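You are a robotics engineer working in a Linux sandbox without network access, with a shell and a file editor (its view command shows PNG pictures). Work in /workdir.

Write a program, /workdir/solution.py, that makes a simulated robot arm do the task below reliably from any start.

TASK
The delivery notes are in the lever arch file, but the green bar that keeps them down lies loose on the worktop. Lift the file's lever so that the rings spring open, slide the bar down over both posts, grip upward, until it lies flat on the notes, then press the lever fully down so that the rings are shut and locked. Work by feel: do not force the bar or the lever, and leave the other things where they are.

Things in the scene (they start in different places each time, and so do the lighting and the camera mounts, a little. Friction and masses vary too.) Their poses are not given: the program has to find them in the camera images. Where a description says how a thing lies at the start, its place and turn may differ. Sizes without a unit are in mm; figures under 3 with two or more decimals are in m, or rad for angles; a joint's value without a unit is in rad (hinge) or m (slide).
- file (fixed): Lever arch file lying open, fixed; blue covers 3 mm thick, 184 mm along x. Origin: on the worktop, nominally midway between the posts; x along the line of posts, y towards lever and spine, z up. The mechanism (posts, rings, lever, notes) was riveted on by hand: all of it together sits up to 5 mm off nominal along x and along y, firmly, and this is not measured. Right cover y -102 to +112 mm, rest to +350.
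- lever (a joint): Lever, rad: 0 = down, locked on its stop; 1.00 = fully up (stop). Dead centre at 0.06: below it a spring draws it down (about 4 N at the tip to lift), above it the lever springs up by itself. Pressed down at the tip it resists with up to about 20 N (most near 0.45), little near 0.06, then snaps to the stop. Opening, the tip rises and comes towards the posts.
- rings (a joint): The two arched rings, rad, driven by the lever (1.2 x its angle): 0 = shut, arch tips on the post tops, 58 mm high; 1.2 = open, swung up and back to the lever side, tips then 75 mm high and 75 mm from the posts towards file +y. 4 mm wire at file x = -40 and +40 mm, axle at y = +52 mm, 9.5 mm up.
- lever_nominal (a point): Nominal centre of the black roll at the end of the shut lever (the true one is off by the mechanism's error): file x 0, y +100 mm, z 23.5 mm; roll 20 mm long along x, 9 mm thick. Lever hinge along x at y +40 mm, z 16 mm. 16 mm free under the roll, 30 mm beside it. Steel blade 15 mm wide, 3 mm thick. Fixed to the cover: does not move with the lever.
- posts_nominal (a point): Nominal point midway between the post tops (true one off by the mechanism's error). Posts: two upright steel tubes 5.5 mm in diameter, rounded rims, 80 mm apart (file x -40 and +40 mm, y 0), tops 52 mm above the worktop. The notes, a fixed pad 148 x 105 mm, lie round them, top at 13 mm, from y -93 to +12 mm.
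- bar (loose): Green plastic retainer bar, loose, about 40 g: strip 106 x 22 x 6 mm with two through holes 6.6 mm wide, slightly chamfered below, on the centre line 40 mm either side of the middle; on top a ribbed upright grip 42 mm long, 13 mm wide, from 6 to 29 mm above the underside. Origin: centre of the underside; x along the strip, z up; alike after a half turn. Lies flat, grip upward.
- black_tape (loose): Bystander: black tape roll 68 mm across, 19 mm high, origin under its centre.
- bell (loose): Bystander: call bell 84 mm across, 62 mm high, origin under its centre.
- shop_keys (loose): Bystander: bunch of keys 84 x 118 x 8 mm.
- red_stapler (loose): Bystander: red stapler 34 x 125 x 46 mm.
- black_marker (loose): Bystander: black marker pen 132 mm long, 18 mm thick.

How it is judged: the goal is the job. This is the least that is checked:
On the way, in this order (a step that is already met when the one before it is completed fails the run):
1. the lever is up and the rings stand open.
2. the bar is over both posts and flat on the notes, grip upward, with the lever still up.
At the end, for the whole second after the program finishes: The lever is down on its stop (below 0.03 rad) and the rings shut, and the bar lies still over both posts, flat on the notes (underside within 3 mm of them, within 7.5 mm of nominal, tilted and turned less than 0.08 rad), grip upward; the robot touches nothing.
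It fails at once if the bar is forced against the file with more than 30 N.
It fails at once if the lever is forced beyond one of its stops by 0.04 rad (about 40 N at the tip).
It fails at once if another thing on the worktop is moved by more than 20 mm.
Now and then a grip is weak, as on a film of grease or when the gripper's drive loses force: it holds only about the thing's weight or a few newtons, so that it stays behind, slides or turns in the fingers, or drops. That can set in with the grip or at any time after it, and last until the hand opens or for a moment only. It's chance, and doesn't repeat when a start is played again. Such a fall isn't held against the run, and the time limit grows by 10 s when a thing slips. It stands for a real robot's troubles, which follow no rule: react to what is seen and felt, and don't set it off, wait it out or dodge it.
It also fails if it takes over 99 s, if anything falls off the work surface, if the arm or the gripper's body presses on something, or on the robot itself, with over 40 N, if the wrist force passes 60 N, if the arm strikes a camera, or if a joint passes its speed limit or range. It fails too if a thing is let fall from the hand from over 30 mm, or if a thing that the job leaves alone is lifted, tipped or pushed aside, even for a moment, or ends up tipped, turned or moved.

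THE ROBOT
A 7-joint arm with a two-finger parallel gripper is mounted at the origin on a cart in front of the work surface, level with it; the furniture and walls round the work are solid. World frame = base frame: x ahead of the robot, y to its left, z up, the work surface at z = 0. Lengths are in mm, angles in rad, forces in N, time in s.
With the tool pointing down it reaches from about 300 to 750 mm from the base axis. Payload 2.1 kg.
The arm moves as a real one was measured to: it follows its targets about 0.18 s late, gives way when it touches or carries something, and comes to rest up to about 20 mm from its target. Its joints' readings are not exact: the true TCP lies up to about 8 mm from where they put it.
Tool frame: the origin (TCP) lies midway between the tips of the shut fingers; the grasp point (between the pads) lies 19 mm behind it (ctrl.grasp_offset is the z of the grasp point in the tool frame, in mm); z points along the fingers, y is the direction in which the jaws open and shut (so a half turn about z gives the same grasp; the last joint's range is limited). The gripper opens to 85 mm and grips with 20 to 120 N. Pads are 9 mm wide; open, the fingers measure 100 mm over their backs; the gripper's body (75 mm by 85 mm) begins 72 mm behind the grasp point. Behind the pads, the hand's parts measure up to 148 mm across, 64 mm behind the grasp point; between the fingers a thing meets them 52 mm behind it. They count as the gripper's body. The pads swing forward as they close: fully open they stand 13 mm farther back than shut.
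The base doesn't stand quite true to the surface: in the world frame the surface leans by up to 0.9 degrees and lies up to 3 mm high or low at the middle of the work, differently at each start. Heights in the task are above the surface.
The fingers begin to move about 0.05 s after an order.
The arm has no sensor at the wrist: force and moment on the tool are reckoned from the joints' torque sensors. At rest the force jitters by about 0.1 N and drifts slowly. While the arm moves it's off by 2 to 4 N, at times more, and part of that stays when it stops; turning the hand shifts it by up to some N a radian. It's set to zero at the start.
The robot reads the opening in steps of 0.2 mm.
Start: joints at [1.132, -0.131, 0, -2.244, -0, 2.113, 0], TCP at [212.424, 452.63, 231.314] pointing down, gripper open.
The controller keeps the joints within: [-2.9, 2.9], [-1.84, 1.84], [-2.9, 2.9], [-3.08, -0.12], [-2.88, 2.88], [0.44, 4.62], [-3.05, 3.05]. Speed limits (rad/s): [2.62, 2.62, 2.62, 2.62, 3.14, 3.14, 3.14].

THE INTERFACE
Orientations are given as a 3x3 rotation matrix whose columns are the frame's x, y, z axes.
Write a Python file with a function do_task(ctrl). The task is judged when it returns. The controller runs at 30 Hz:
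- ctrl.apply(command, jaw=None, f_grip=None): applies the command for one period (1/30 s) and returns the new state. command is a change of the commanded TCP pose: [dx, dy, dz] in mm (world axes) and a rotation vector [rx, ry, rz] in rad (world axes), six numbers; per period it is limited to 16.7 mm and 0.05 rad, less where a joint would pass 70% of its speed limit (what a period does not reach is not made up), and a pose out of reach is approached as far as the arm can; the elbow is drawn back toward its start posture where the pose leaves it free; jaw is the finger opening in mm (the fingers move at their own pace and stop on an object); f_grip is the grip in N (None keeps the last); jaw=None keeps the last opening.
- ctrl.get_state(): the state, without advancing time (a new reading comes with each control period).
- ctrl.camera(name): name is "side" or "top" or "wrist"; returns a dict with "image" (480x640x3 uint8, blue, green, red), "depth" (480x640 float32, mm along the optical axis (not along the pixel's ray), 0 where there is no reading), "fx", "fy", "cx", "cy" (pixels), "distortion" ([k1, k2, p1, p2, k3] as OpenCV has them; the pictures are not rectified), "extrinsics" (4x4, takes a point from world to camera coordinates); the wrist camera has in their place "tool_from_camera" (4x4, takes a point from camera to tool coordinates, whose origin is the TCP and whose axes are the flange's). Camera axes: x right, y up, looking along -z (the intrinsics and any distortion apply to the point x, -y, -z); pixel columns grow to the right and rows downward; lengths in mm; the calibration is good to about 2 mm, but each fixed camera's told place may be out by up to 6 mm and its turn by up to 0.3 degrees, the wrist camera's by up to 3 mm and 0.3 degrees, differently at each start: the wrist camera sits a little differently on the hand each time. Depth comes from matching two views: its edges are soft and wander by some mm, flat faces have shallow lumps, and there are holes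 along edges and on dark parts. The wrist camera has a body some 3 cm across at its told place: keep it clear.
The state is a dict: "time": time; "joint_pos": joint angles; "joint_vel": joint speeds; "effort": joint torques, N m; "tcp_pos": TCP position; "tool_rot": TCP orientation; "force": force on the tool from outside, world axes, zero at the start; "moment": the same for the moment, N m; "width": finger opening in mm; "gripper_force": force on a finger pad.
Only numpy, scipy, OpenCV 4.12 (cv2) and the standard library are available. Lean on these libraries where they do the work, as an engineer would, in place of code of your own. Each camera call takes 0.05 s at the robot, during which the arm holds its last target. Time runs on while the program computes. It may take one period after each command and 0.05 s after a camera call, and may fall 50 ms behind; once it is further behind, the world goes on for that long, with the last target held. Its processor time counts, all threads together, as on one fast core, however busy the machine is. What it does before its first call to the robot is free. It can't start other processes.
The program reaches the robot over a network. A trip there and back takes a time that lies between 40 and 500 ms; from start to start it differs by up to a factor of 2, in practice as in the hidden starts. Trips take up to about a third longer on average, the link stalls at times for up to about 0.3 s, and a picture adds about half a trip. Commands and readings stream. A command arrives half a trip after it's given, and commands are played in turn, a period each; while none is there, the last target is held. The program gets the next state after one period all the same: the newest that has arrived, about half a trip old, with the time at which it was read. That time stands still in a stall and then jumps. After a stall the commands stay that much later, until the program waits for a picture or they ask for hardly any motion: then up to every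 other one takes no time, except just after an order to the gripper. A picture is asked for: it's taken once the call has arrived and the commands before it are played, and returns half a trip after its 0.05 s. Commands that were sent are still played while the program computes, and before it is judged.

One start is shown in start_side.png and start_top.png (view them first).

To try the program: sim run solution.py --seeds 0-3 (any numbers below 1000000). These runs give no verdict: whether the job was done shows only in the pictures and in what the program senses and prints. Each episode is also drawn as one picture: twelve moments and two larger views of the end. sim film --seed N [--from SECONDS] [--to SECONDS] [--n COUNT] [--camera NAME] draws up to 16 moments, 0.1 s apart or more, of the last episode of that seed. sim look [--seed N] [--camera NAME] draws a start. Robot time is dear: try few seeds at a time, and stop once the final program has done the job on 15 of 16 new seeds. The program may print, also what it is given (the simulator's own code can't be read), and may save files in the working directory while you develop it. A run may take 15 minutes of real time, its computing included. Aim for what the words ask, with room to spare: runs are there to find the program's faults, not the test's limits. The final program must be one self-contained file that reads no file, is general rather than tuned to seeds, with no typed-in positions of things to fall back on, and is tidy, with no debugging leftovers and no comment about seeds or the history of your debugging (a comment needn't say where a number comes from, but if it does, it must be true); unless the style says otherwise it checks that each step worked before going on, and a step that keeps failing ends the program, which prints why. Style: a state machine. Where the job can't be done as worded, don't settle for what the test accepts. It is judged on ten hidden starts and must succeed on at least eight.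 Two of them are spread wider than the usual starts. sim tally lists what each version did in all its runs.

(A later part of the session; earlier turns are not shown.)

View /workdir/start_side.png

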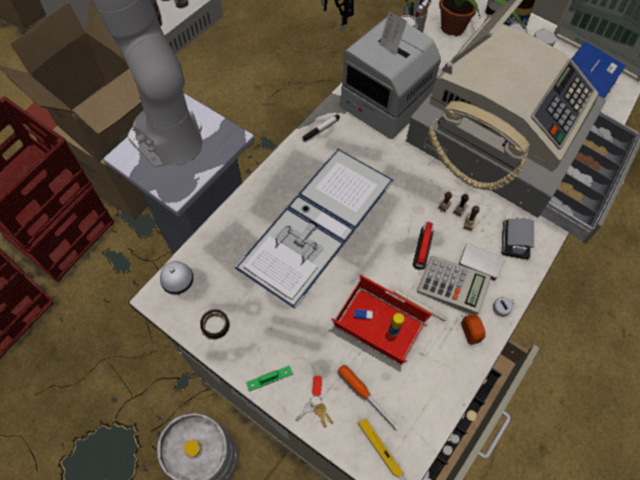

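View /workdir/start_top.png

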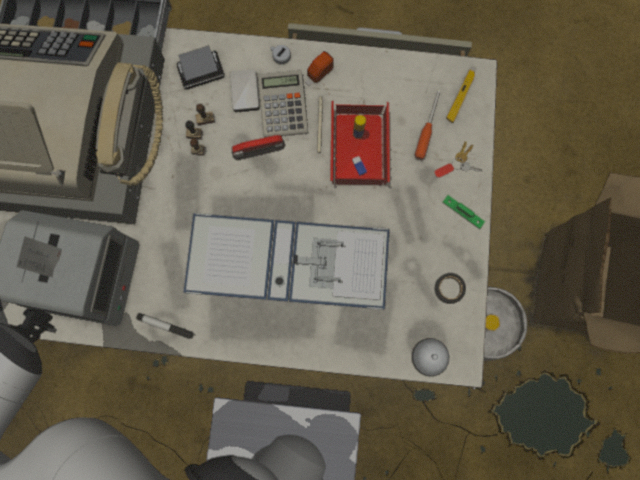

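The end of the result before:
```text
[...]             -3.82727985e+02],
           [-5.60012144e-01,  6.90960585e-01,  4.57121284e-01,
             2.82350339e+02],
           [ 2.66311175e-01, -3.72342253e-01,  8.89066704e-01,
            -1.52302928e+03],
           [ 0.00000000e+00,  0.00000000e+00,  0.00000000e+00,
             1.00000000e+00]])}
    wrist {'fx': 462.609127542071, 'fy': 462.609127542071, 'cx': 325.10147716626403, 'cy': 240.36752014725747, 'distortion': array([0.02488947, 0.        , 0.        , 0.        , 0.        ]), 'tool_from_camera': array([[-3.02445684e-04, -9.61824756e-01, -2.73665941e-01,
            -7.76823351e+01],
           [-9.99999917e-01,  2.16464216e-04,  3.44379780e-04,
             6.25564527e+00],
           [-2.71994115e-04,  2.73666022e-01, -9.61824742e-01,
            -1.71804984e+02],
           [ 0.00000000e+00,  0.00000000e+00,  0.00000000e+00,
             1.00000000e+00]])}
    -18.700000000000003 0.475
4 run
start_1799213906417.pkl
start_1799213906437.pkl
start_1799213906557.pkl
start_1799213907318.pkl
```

```bash
cd /workdir; cat > a0.py <<'E'
import pickle,glob,numpy as np,cv2
def proj(c,T,P):
    q=P@T[:3,:3].T+T[:3,3]; x=q[...,0]/-q[...,2]; y=q[...,1]/q[...,2]
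    k=1+c['distortion'][0]*(x*x+y*y)
    return np.stack([c['fx']*x*k+c['cx'],c['fy']*y*k+c['cy']],-1).astype(np.float32)
out=[]
for f in sorted(glob.glob('d/start*')):
    d=pickle.load(open(f,'rb')); c=d['top']
    X,Y=np.meshgrid(np.arange(800,200,-1.),np.arange(400,-550,-1.),indexing='ij')
    uv=proj(c,c['extrinsics'],np.stack([X,Y,X*0+3],-1))
    o=cv2.remap(c['image'],uv,None,cv2.INTER_LINEAR)
    h=cv2.cvtColor(o,cv2.COLOR_BGR2HSV); b=o.astype(float)
    bl=(b[...,0]-b[...,2])/(b.sum(-1)+1)
    out.append(np.hstack([o,cv2.cvtColor(np.clip(bl*800+60,0,255).astype(np.uint8),cv2.COLOR_GRAY2BGR)]))
cv2.imwrite('m.png',np.vstack(out[:3]))
E
python3 a0.py
```

View /workdir/m.png

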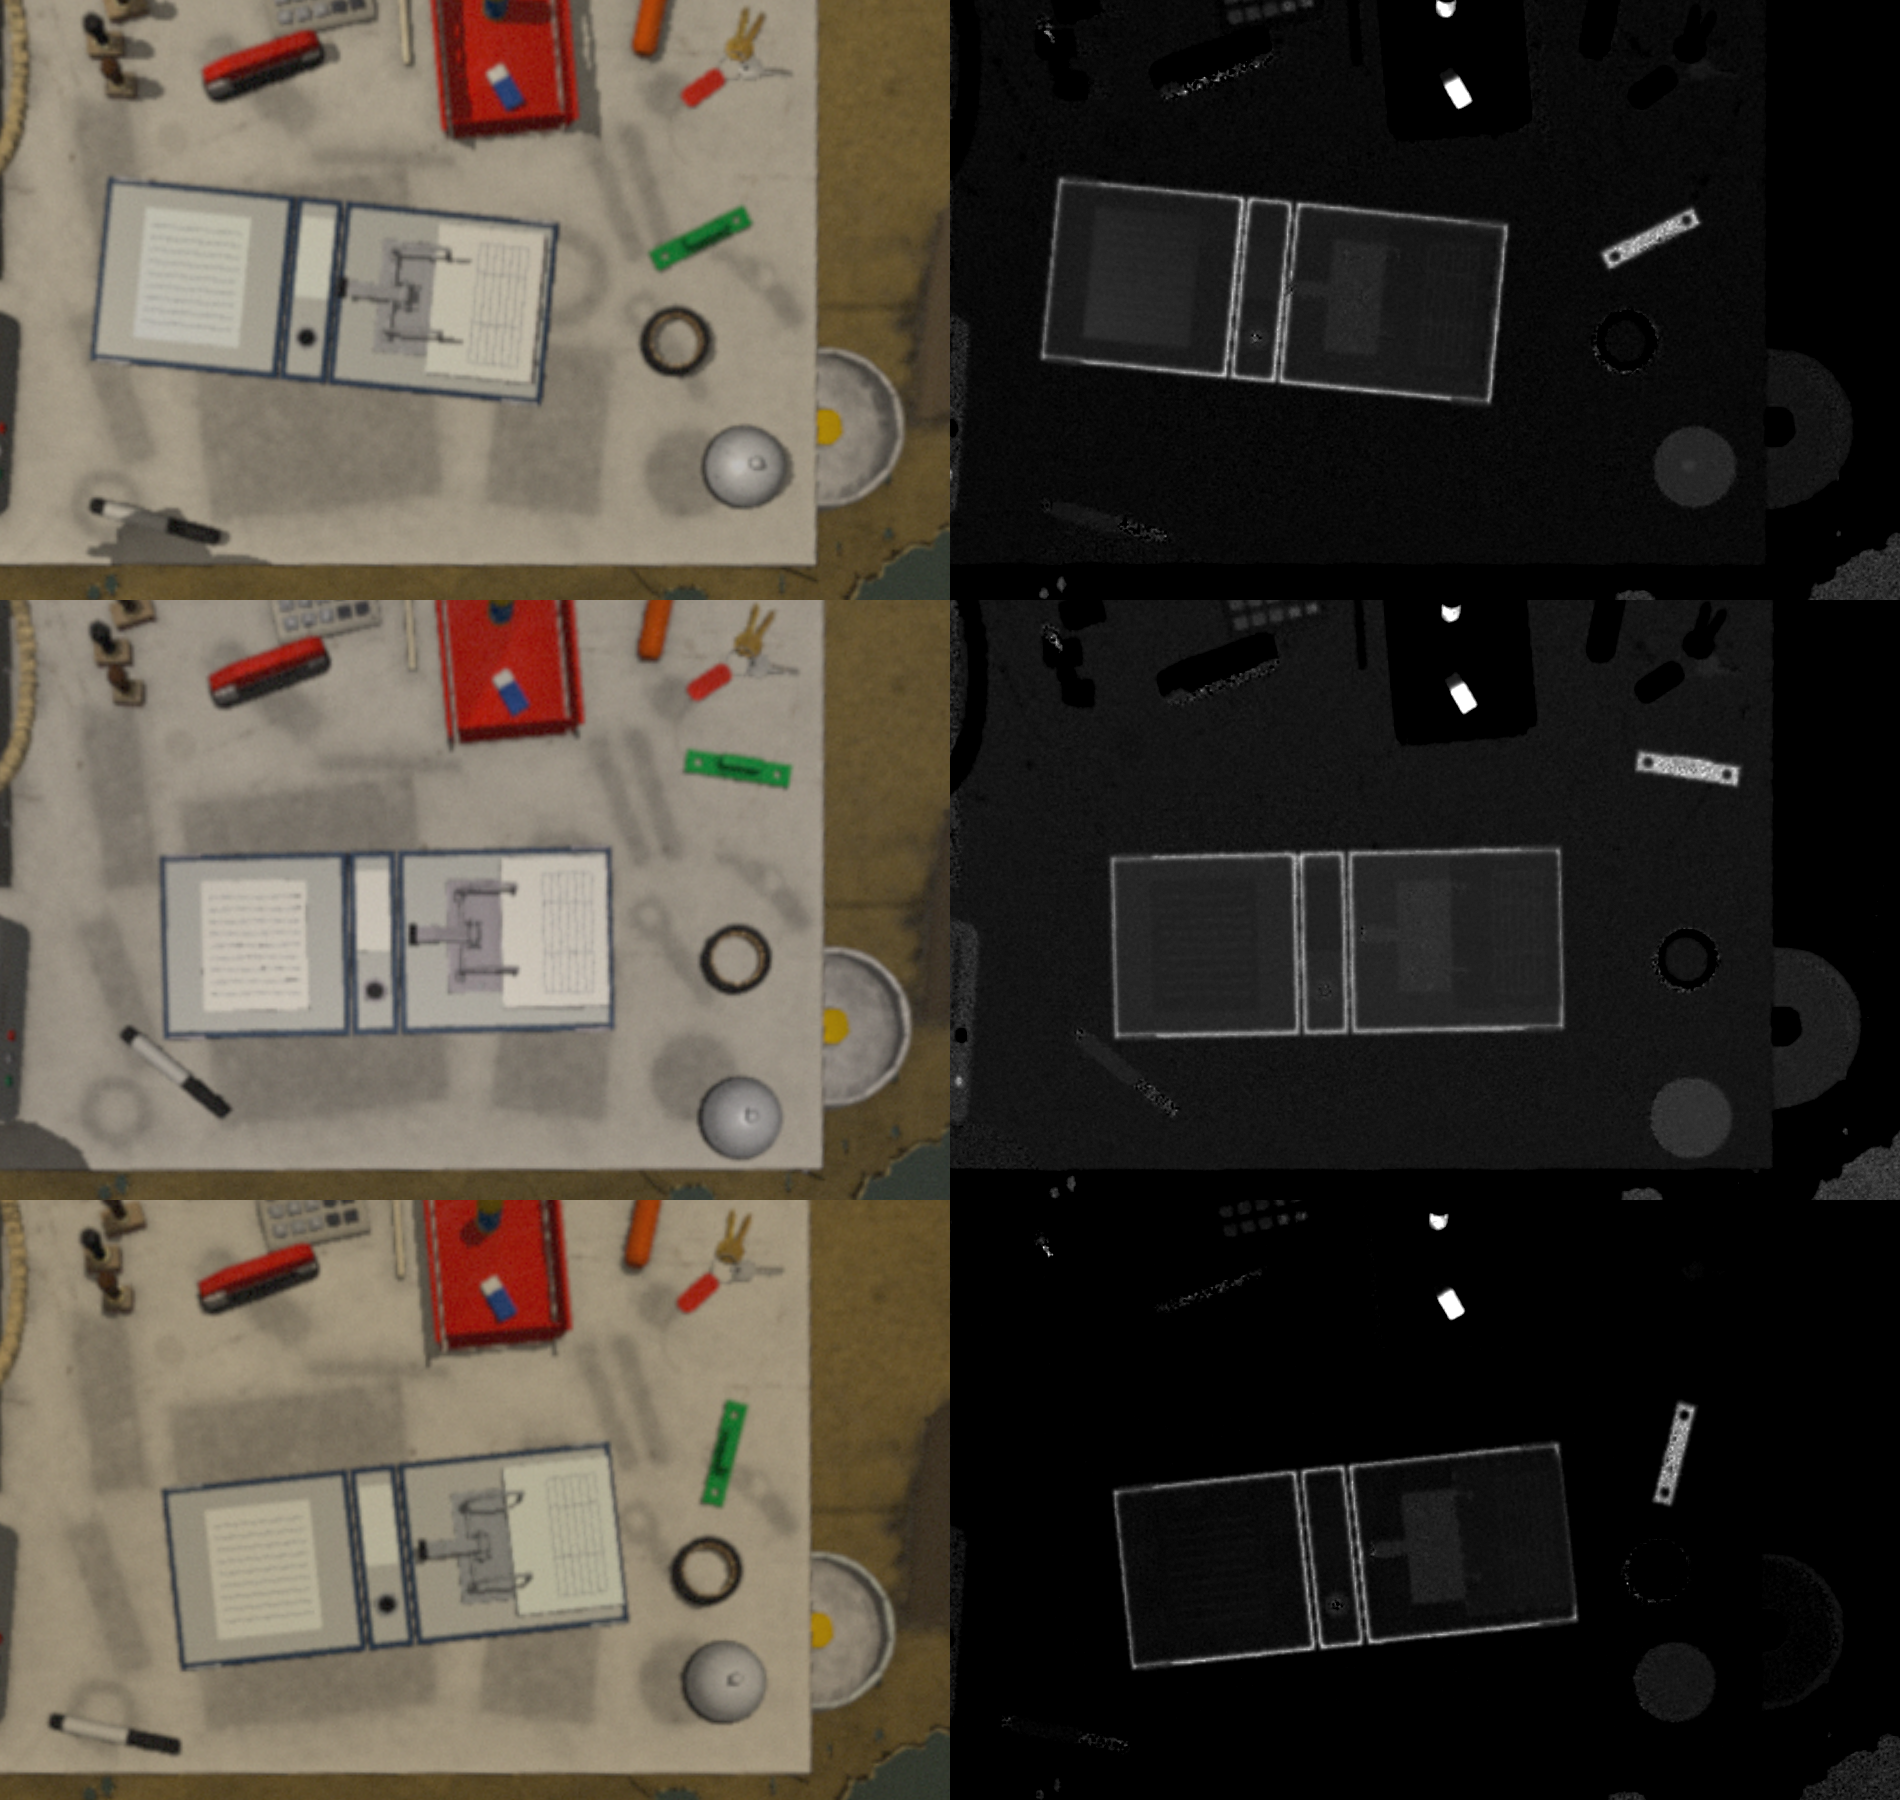

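```bash
cd /workdir; cat > lib0.py <<'E'
import pickle,numpy as np,cv2,time
from scipy.spatial.transform import Rotation as Rot
def proj(c,T,P):
    q=P@T[:3,:3].T+T[:3,3]; x=q[...,0]/-q[...,2]; y=q[...,1]/q[...,2]
    k=1+c['distortion'][0]*(x*x+y*y)
    return np.stack([c['fx']*x*k+c['cx'],c['fy']*y*k+c['cy']],-1).astype(np.float32)
def rz(a): return Rot.from_rotvec([0,0,a]).as_matrix()
def down(a): return rz(a)@np.diag([1.,-1,-1])
def find(c):
    X,Y=np.meshgrid(np.arange(200,850,1.),np.arange(-600,600,1.))
    o=cv2.remap(c['image'],proj(c,c['extrinsics'],np.stack([X,Y,X*0+3],-1)),None,cv2.INTER_LINEAR).astype(np.float32)
    bl=cv2.GaussianBlur((o[...,0]-o[...,2])/(o.sum(-1)+30),(0,0),1)
    th=cv2.morphologyEx(bl,cv2.MORPH_TOPHAT,np.ones((21,21)))
    cs,_=cv2.findContours((th>.06).astype(np.uint8),cv2.RETR_EXTERNAL,cv2.CHAIN_APPROX_NONE)
    r=min((cv2.minAreaRect(k) for k in cs),key=lambda r:abs(max(r[1])-452)+abs(min(r[1])-184))
    a=np.radians(r[2])+(0 if r[1][0]<r[1][1] else np.pi/2); a=(a+np.pi/2)%np.pi-np.pi/2
    p=np.array([r[0][0]+200,r[0][1]-600,0])-rz(a)@[0,124,0]
    g=(o[...,1]-np.maximum(o[...,0],o[...,2]))/(o.sum(-1)+30)
    cs,_=cv2.findContours((g>.12).astype(np.uint8),cv2.RETR_EXTERNAL,cv2.CHAIN_APPROX_NONE)
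    b=min((cv2.minAreaRect(k) for k in cs),key=lambda r:abs(max(r[1])-106)+abs(min(r[1])-22))
    ba=np.radians(b[2])+(0 if b[1][0]>b[1][1] else np.pi/2); ba=(ba+np.pi/2)%np.pi-np.pi/2
    print(r,b)
    return p,a,np.array([b[0][0]+200,b[0][1]-600,0]),ba
class A:
    def __init__(s,c):
        s.c=c; s.s=c.get_state(); s.p=s.s['tcp_pos'].copy(); s.R=s.s['tool_rot'].copy(); s.log=[]; s.pics=[]
    def step(s,p=None,R=None,**k):
        p=s.p if p is None else p; R=s.R if R is None else R
        s.s=s.c.apply(np.r_[p-s.p,Rot.from_matrix(R@s.R.T).as_rotvec()],**k); s.p=p.copy(); s.R=R
        s.log.append((s.p,s.R,s.s))
    def wait(s,n,**k):
        for i in range(n): s.step(**k)
    def move(s,p,R=None,v=250,w=.9):
        R=s.R if R is None else R; p0,R0=s.p,s.R; rv=Rot.from_matrix(R@R0.T).as_rotvec()
        n=int(max(np.linalg.norm(p-p0)/v*1.5,np.linalg.norm(rv)/w*1.5,.3)*30)
        for i in range(1,n+1):
            u=i/n; u=u*u*(3-2*u); s.step(p0+u*(p-p0),Rot.from_rotvec(u*rv).as_matrix()@R0)
    def pic(s,tag):
        c=s.c.camera('wrist'); s.step(); c['s']=s.s; c['tag']=tag; s.pics.append(c); s.rep(tag); return c
    def rep(s,tag):
        print(tag,'t%.2f'%s.s['time'],'err',(s.s['tcp_pos']-s.p).round(1),(Rot.from_matrix(s.s['tool_rot']@s.R.T).as_rotvec()*1000).round(),'F',s.s['force'].round(1),'w',s.s['width'])
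E
cat > p1.py <<'E'
def do_task(ctrl):
    a=A(ctrl); p,y,b,by=find(ctrl.camera('top')); print(p,y,b,by)
    F=lambda *v:p+rz(y)@np.array(v,float)
    a.move(F(0,100,230),down(y+np.pi/2)); a.wait(30); a.pic('a')
    a.move(F(0,100,100)); a.wait(30); a.pic('b')
    a.wait(20,jaw=34); a.pic('b2')
    a.move(F(0,50,130),down(y)); a.wait(30); a.pic('c')
    for d in ([1,0,0],[0,1,0],[0,0,-1]):
        for k in (1,-1):
            for i in range(45): a.step(a.p+k*np.array(d)*8/45)
            a.wait(15); a.rep(str(k*np.array(d)))
    a.move(F(0,110,130),down(y-np.pi/2)); a.wait(30); a.pic('d')
    a.move(b+[0,0,130],down(by)); a.wait(30); a.pic('e')
    a.move(b+[0,0,55]); a.wait(30); a.pic('f')
    pickle.dump((a.log,a.pics,(p,y,b,by)),open('d/p1.pkl','wb'))
E
cat lib0.py p1.py > r.py; sim run r.py --seeds 1; python3 -c "
import pickle,cv2,numpy as np
l,p,_=pickle.load(open('d/p1.pkl','rb'))
im=[c['image'] for c in p][1:]
cv2.imwrite('m.png',np.vstack([np.hstack(im[:3]),np.hstack(im[3:6])]))
im=[cv2.applyColorMap(np.clip((c['depth']-100)*1.,0,255).astype(np.uint8),cv2.COLORMAP_TURBO) for c in p][1:]
cv2.imwrite('m2.png',np.vstack([np.hstack(im[:3]),np.hstack(im[3:6])]))
"
```

View /workdir/m.png

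View /workdir/m2.png

```text
seed 1: ran (33.19 s, 0.08 s of it while the program computed)
  peaks (forces smoothed over 0.04 s; joint_speed as a share of its limit): {'wrist_N': 1.71, 'joint_speed': 0.42}
  printed:
    ((244.74594116210938, 603.7880859375), (182.1468048095703, 375.2456970214844), 6.1466264724731445) ((346.7059326171875, 275.82354736328125), (21.3431339263916, 104.2903060913086), 75.96376037597656)
    [ 458.02301968 -119.49905527    0.        ] 0.10727886983490098 [ 546.70593262 -324.17645264    0.        ] -0.24497859603810035
    a t4.55 err [-9.5  1.5 -2. ] [ -3.  12. -13.] F [ 1.4  4.5 -1.3] w 85.47
    b t6.52 err [-5.   0.5 -4.6] [-10.  21. -12.] F [0.1 2.2 0.8] w 85.47
    b2 t7.38 err [-4.9  0.7 -4.4] [ -9.  21. -12.] F [0.3 2.3 0.8] w 34.04
    c t11.18 err [-0.2 -0.3 -8.2] [-6. -6. 24.] F [-2.8  0.2  0.1] w 34.04
    [1 0 0] t13.18 err [-3.2  0.1 -3.4] [ -7. -12.  24.] F [-3.3 -0.4  0.7] w 34.04
    [-1  0  0] t15.18 err [ 3.1 -0.8 -3.9] [-7. -7. 22.] F [-3.1  0.4  0.5] w 34.04
    [0 1 0] t17.18 err [ 3.9 -2.1 -3.9] [-7. -7. 23.] F [-4.8 -0.3  0.7] w 34.04
    [ 0 -1  0] t19.18 err [ 3.3  1.6 -3.9] [-7. -7. 14.] F [-4.4 -1.   0.9] w 34.04
    [ 0  0 -1] t21.18 err [-0.1  1.7  1.5] [-6. -0. 13.] F [-4.  -2.1  0.7] w 34.04
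    [0 0 1] t23.18 err [-0.1  1.6 -6.5] [-6. -0. 13.] F [-4.  -1.9  0.9] w 34.04
    d t26.98 err [ 6.  -1.2 -5.8] [-8.  0. 23.] F [-3.6  4.9 -0.8] w 34.04
    e t30.18 err [-2.8  3.8 -2.7] [-12.  -7. -16.] F [-3.6  2.3 -0.3] w 34.04
    f t31.82 err [-2.8  4.2 -6.2] [  1.  11. -15.] F [-4.1  0.6 -0.1] w 34.04
seed 1 drawn, picture: /workdir/pics/film_5_1.png
1 run
```

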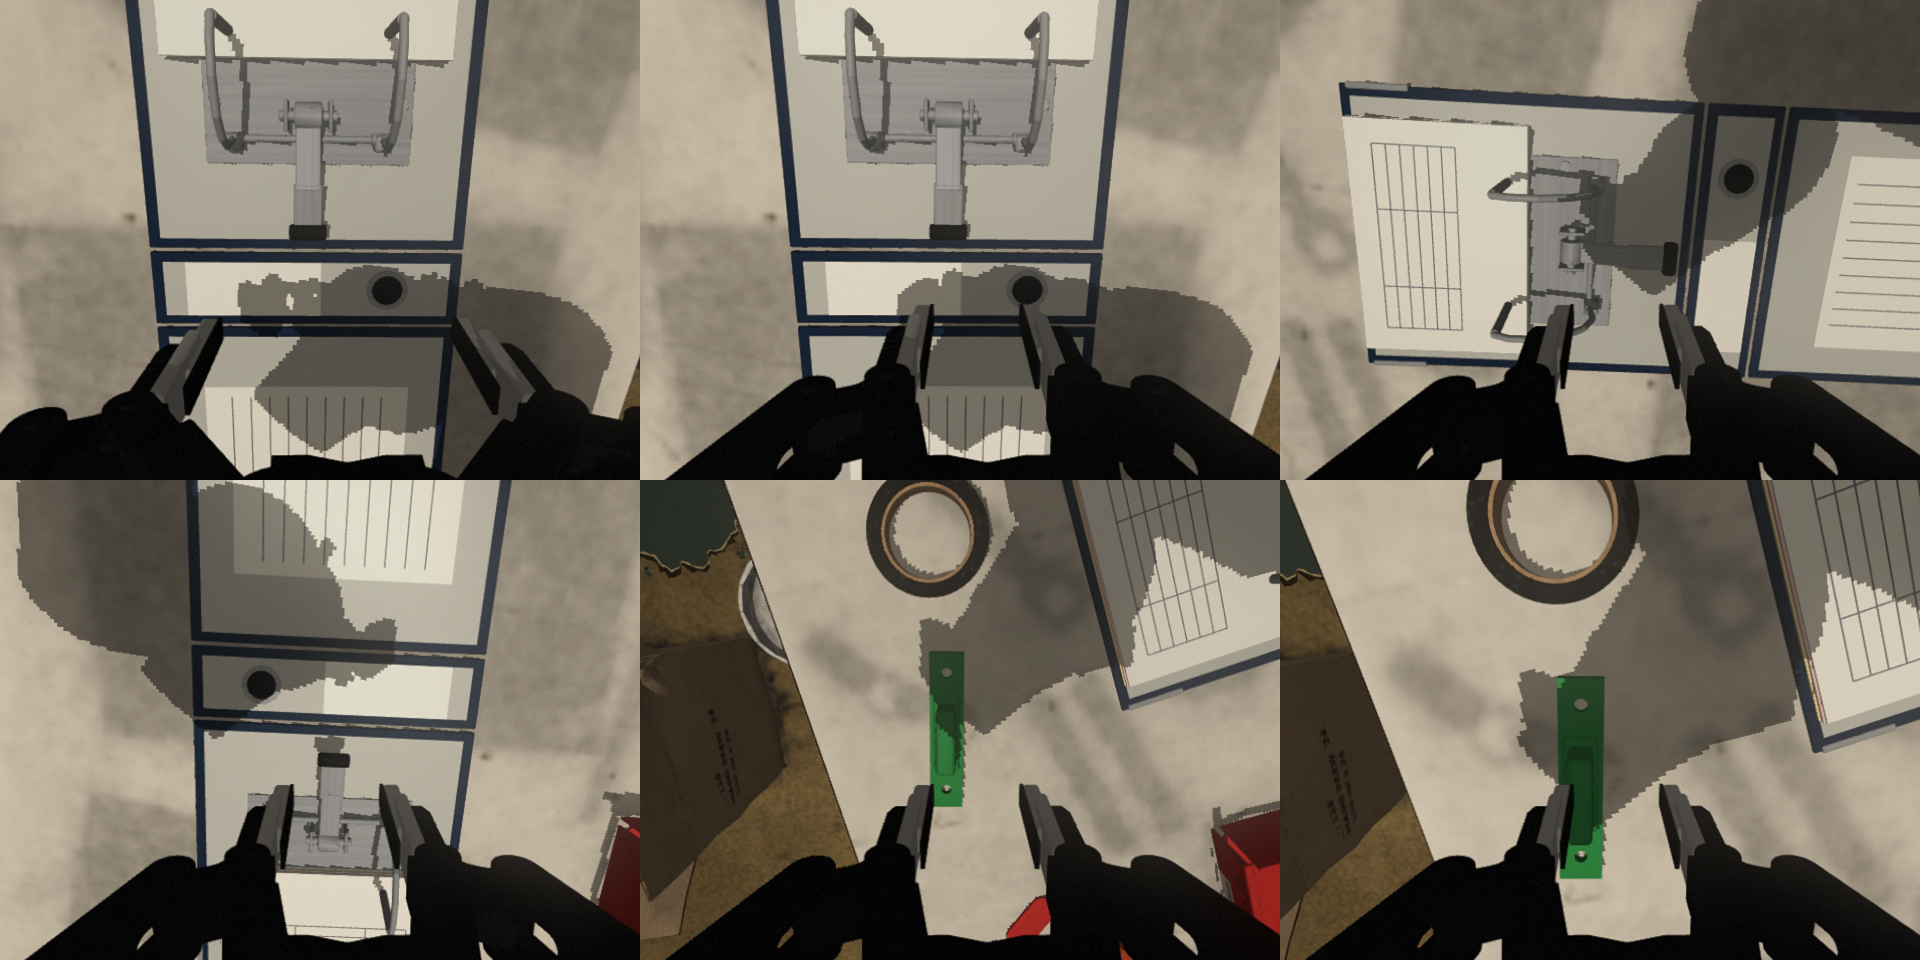

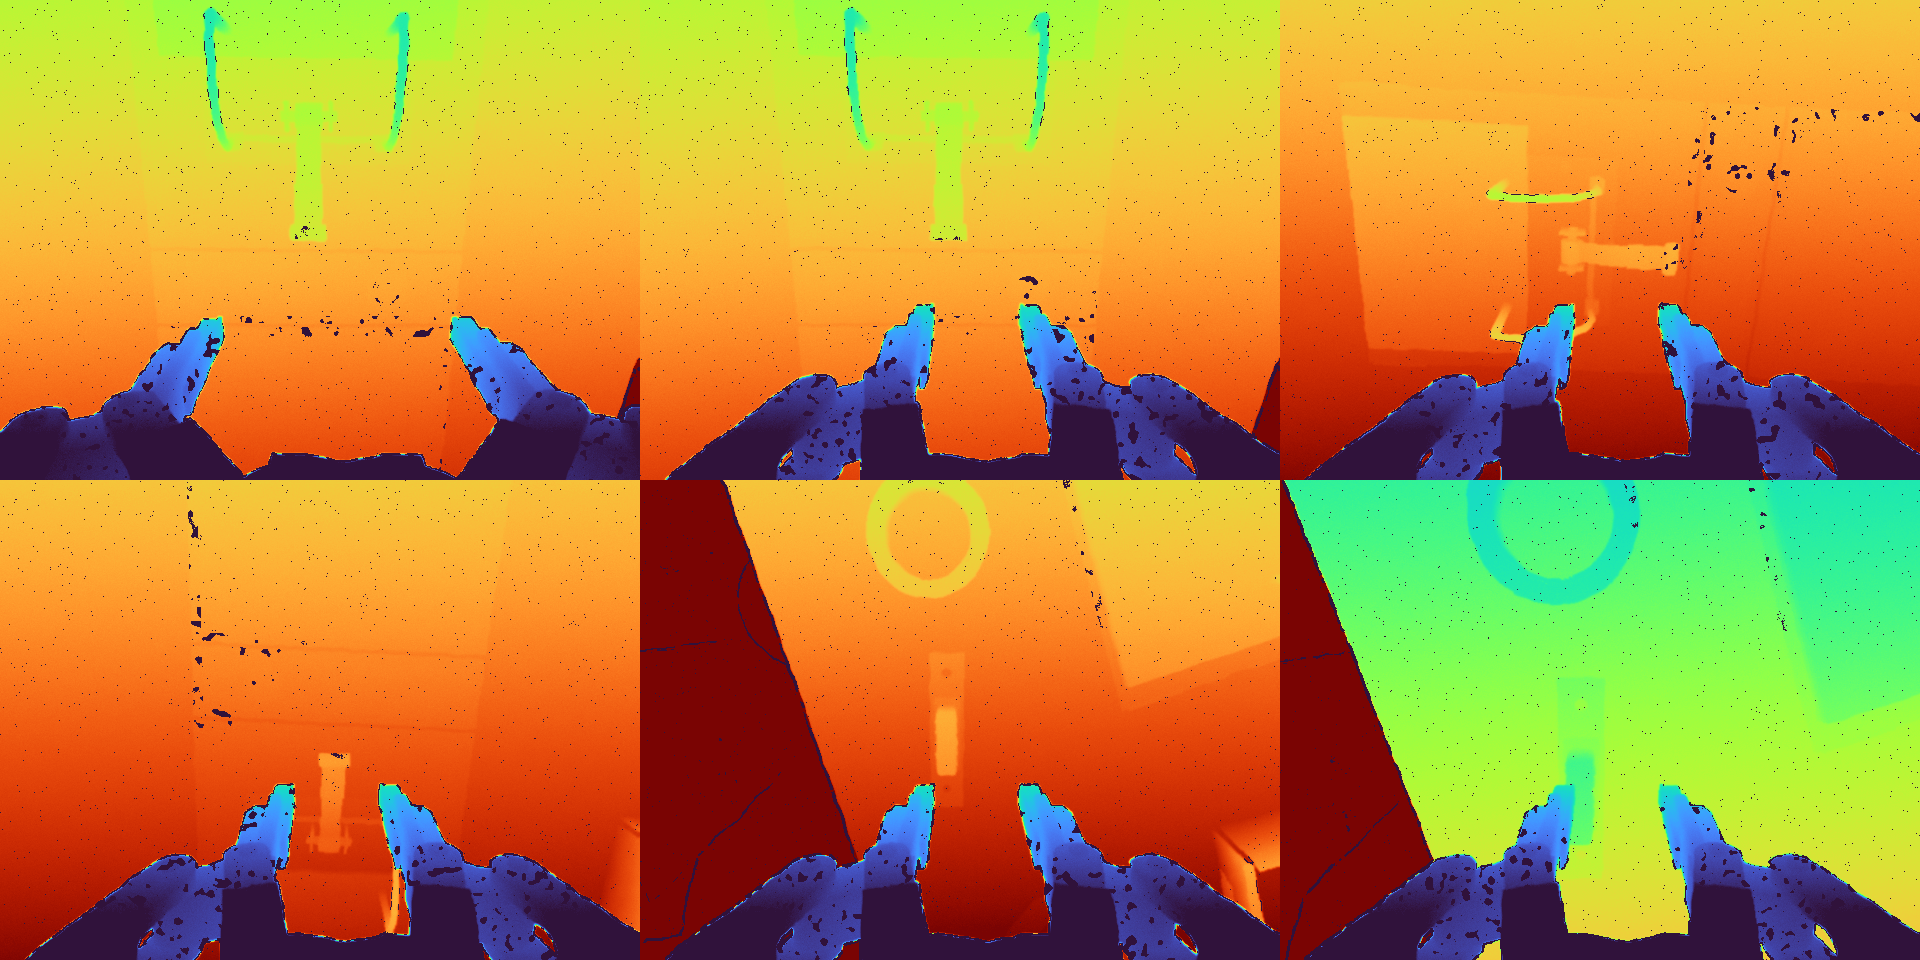

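```bash
cd /workdir; cat > plot.py <<'E'
import cv2,numpy as np
def plot(panels,t,fn='m.png',W=1600,H=260):
    out=[]
    for name,Y in panels:
        Y=np.asarray(Y,float).reshape(len(t),-1); im=np.full((H,W,3),255,np.uint8); lo,hi=Y.min(),Y.max()+1e-6
        fx=lambda x:(x-t[0])/(t[-1]-t[0])*(W-70)+60; fy=lambda y:H-15-(y-lo)/(hi-lo)*(H-30)
        st=10**np.floor(np.log10((hi-lo)/2.)); st*= 1 if (hi-lo)/st<10 else 2
        for v in np.arange(np.ceil(lo/st)*st,hi,st):
            cv2.line(im,(60,int(fy(v))),(W,int(fy(v))),(220,)*3); cv2.putText(im,'%g'%round(v,4),(0,int(fy(v))+4),0,.4,(0,0,0))
        for v in np.arange(np.ceil(t[0]),t[-1],1 if t[-1]-t[0]<45 else 2):
            cv2.line(im,(int(fx(v)),0),(int(fx(v)),H),(220,)*3); cv2.putText(im,'%g'%v,(int(fx(v)),H-2),0,.4,(0,0,0))
        for j in range(Y.shape[1]):
            cv2.polylines(im,[(np.c_[fx(np.array(t)),fy(Y[:,j])]*16).astype(np.int32)],False,[(0,0,255),(0,160,0),(255,0,0),(160,0,255),(150,200,0),(255,160,100),(0,0,0)][j%7],1,cv2.LINE_AA,4)
        cv2.putText(im,name,(70,15),0,.6,(0,0,0)); out.append(im)
    cv2.imwrite(fn,np.vstack(out))
E
python3 -c "
import pickle,numpy as np
from plot import plot
from scipy.spatial.transform import Rotation as Rot
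l,p,_=pickle.load(open('d/p1.pkl','rb'))
l=[x for x in l if 10<x[2]['time']<23.3]
t=[x[2]['time'] for x in l]; c=np.array([x[0] for x in l]); m=np.array([x[2]['tcp_pos'] for x in l])
q=np.array([x[2]['joint_pos'] for x in l])
plot([('pos',np.c_[c,m]-np.r_[c[-1],c[-1]]),('rot',[Rot.from_matrix(x[2]['tool_rot']@x[1].T).as_rotvec()*1000 for x in l]),('q',(q-q[-1])*1000),('F',[x[2]['force'] for x in l]),('M',[x[2]['moment'] for x in l])],t)
print(q[-1])
"
```

View /workdir/m.png

View /workdir/pics/film_5_1.png

```text
[-0.13814906 -0.0910461  -0.0090985  -2.50979043 -0.00949341  2.41983882
 -0.2600612 ]
```

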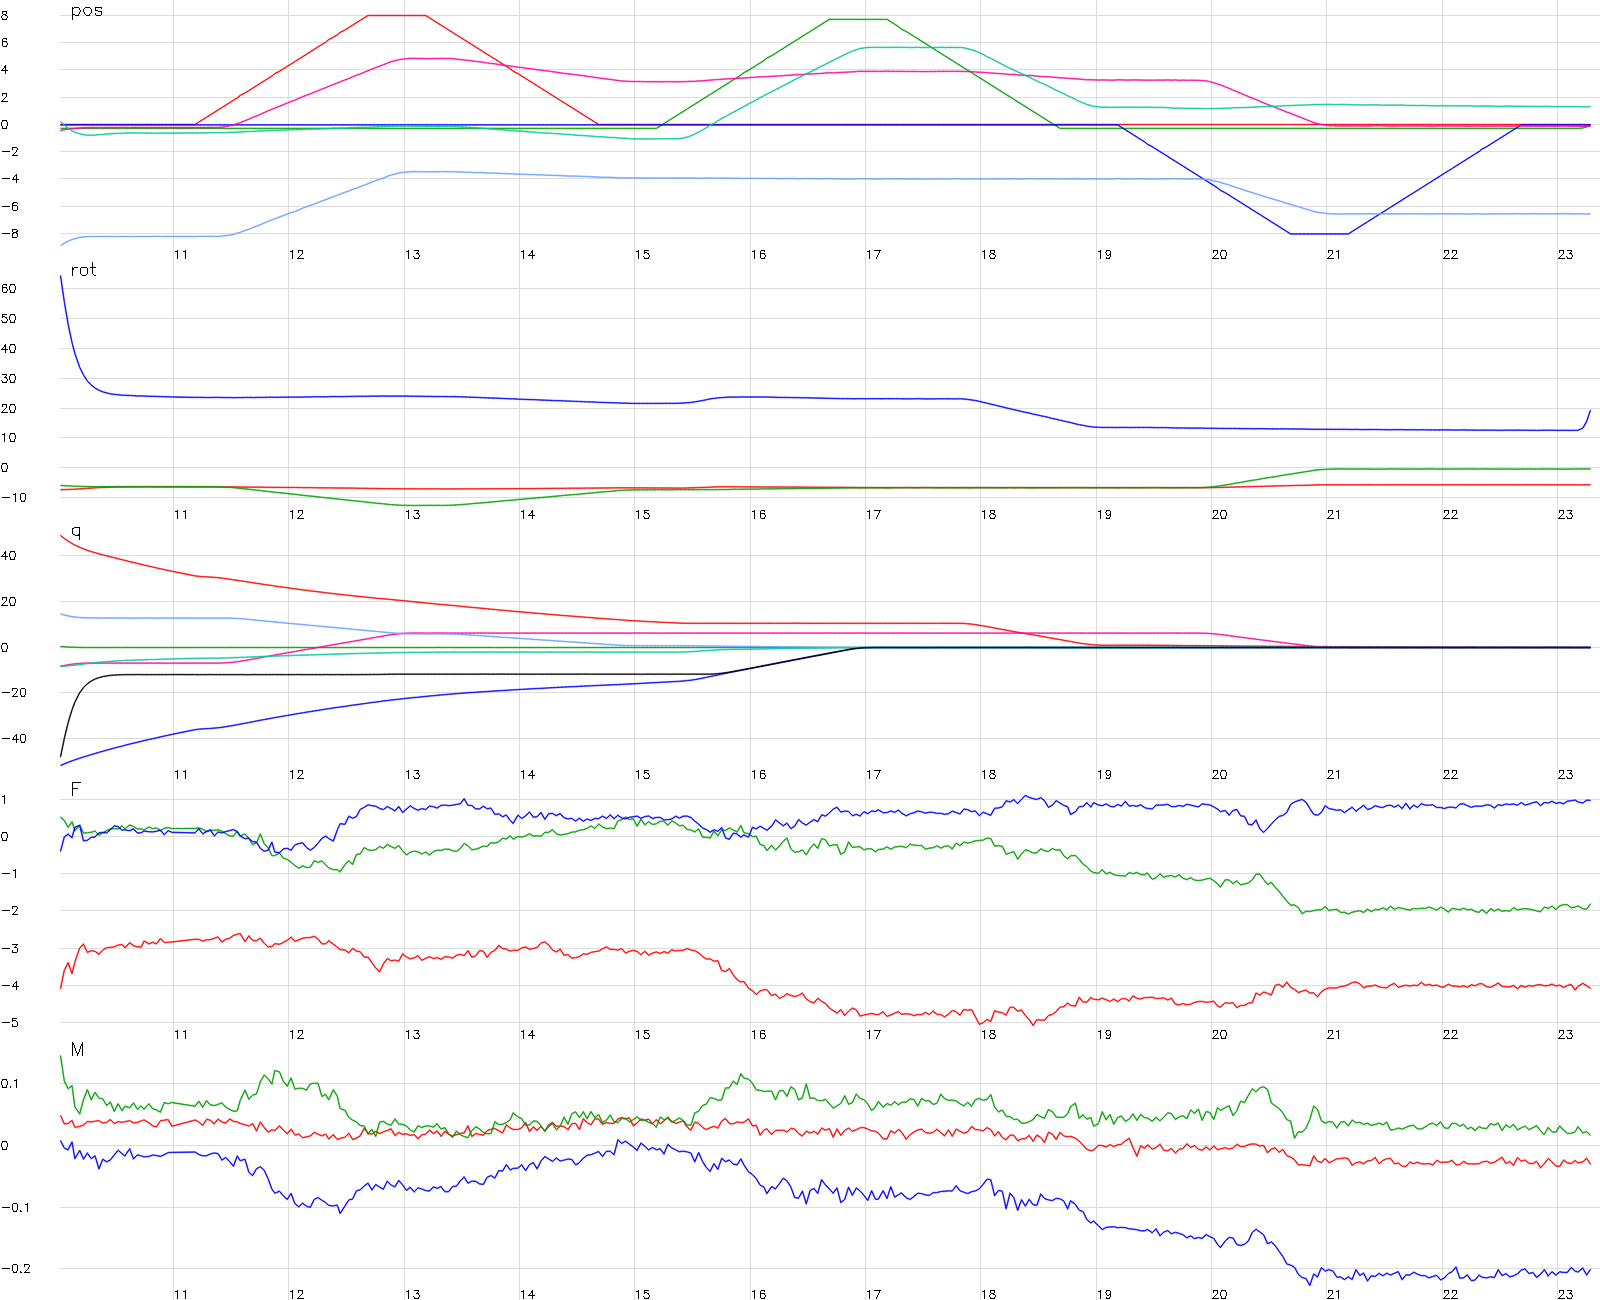

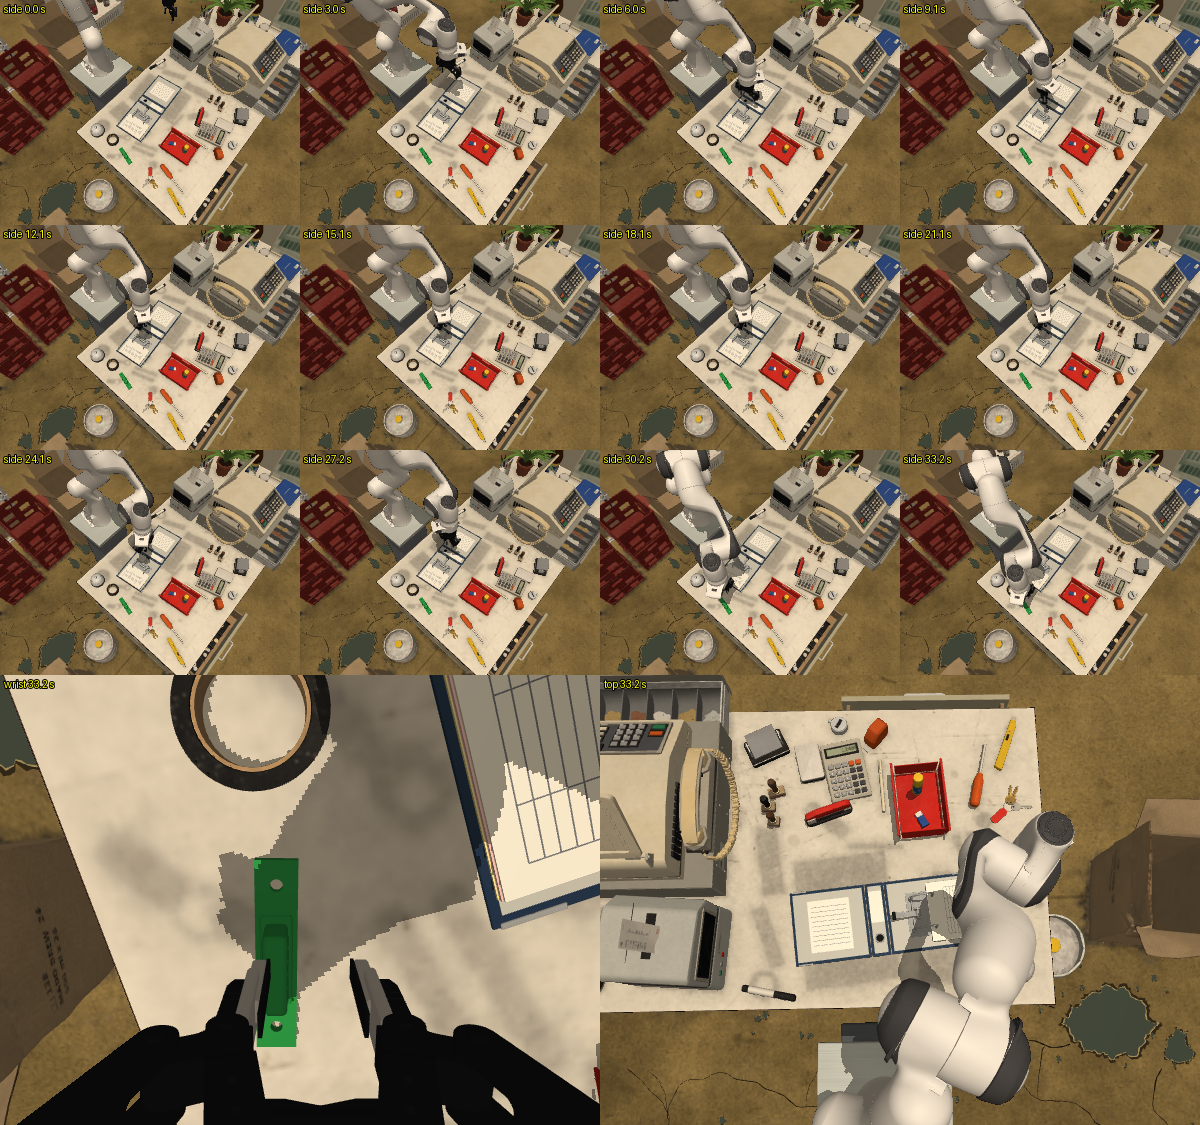

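```bash
cd /workdir; cat >> lib0.py <<'E'
DH=[(0,333,0),(0,0,-1),(0,316,1),(82.5,0,1),(-82.5,384,-1),(0,0,1),(88,0,1)]
def jac(q,tcp):
    R=np.eye(3); p=np.zeros(3); c=[]
    for (a,d,al),qi in zip(DH,q):
        p=p+R[:,0]*a; R=R@Rot.from_rotvec([al*np.pi/2,0,0]).as_matrix()@rz(qi); p=p+R[:,2]*d
        c.append(np.r_[np.cross(R[:,2],tcp-p),R[:,2]])
    return np.array(c).T
E
cat > p2.py <<'E'
def do_task(ctrl):
    a=A(ctrl); p,y,b,by=find(ctrl.camera('top'))
    P=np.array([470.,-100,130]); R=down(0.)
    a.move(P+[0,0,100],R); a.move(P); a.wait(20); a.rep('0')
    J=jac(a.s['joint_pos'],a.s['tcp_pos']); print(J.round(2))
    nom=[]
    n0=len(a.log)
    for amp,pat in (([6,10,0,-10,10,-10,22],[1,1,-1,-1]),([6,10,0,10,10,10,22],[1,1,-1,-1]),([6,10,0,10,10,10,22],[1,-1]),([8,14,0,14,14,14,24],[1,1,-1,-1])):
        dx=J@np.array(amp)*1e-3; print(dx)
        if np.linalg.norm(dx[:3])>8 : dx*=8/np.linalg.norm(dx[:3])
        if np.linalg.norm(dx[3:])>.024 : dx*=.024/np.linalg.norm(dx[3:])
        print(dx)
        for off in ([0,0,0],[2,0,0],[0,2,0],[0,0,2],[0,0,0]):
            for i in range(32):
                k=pat[i%len(pat)]
                a.step(P+off+k*dx[:3],Rot.from_rotvec(k*dx[3:]).as_matrix()@R); nom.append(P+off)
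        a.step(P,R); nom.append(P)
    pickle.dump((a.log[n0:],nom,R),open('d/p2.pkl','wb'))
E
cat lib0.py p2.py > r.py; sim run r.py --seeds 2; cat > a2.py <<'E'
import pickle,numpy as np
from plot import plot
from scipy.spatial.transform import Rotation as Rot
l,c,R=pickle.load(open('d/p2.pkl','rb'))
t=[x[2]['time'] for x in l]; c=np.array(c); m=np.array([x[2]['tcp_pos'] for x in l])
q=np.array([x[2]['joint_pos'] for x in l])
plot([('pos',np.c_[c,m]-np.r_[c[-1],c[-1]]),('rot',[Rot.from_matrix(x[2]['tool_rot']@R.T).as_rotvec()*1000 for x in l]),('q',(q-q[-1])*1000),('F',[x[2]['force'] for x in l]),('M',[x[2]['moment'] for x in l])],t)
E
python3 a2.py
```

View /workdir/m.png

```text
seed 2: ran (27.94 s, 0.07 s of it while the program computed)
  peaks (forces smoothed over 0.04 s; joint_speed as a share of its limit): {'wrist_N': 1.67, 'joint_speed': 0.21}
  printed:
    ((308.869873046875, 675.513671875), (374.4051208496094, 183.77413940429688), 83.9909896850586) ((362.4000549316406, 300.2000427246094), (21.466251373291016, 104.64797973632812), 26.56505012512207)
    0 t5.09 err [-4.   0.5 -5.6] [-13.  18. -12.] F [ 0.7 -1.2  0.9] w 85.47
    [[ 9.9530e+01 -2.0810e+02  9.9950e+01  5.1538e+02  2.4830e+01  2.9527e+02
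       0.0000e+00]
     [ 4.6602e+02 -1.4430e+01  4.5908e+02 -1.0998e+02  1.3875e+02 -5.1510e+01
      -0.0000e+00]
     [-0.0000e+00 -4.5802e+02  4.2400e+00  4.0385e+02 -2.2000e+00  8.3460e+01
      -0.0000e+00]
     [ 0.0000e+00 -7.0000e-02 -3.0000e-02 -2.0000e-01  6.6000e-01 -1.8000e-01
      -2.0000e-02]
     [ 0.0000e+00  1.0000e+00 -0.0000e+00 -9.8000e-01 -1.3000e-01 -9.8000e-01
      -1.0000e-02]
     [ 1.0000e+00  0.0000e+00  1.0000e+00 -1.0000e-02 -7.4000e-01  2.0000e-02
      -1.0000e+00]]
    [-9.34198381e+00  5.65427864e+00 -9.47532959e+00  9.33367304e-03
      2.80284806e-02 -2.34353935e-02]
    [-5.16927416e+00  3.12872694e+00 -5.24305945e+00  5.16467550e-03
      1.55092220e-02 -1.29676926e-02]
    [ 6.87095641e+00  2.42447620e+00  2.70876463e-01  1.76768574e-03
     -1.12426176e-02 -2.32966235e-02]
    [ 6.36006849e+00  2.24420499e+00  2.50735524e-01  1.63624999e-03
     -1.04066761e-02 -2.15644100e-02]
    [ 6.87095641e+00  2.42447620e+00  2.70876463e-01  1.76768574e-03
     -1.12426176e-02 -2.32966235e-02]
    [ 6.36006849e+00  2.24420499e+00  2.50735524e-01  1.63624999e-03
     -1.04066761e-02 -2.15644100e-02]
    [ 9.57952502e+00  3.20785814e+00  3.79227048e-01  2.59478602e-03
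     -1.56532432e-02 -2.62168815e-02]
    [ 7.50245678e+00  2.51231841e+00  2.97001630e-01  2.03217487e-03
     -1.22592488e-02 -2.05324398e-02]
seed 2 drawn, picture: /workdir/pics/film_6_2.png
1 run
```

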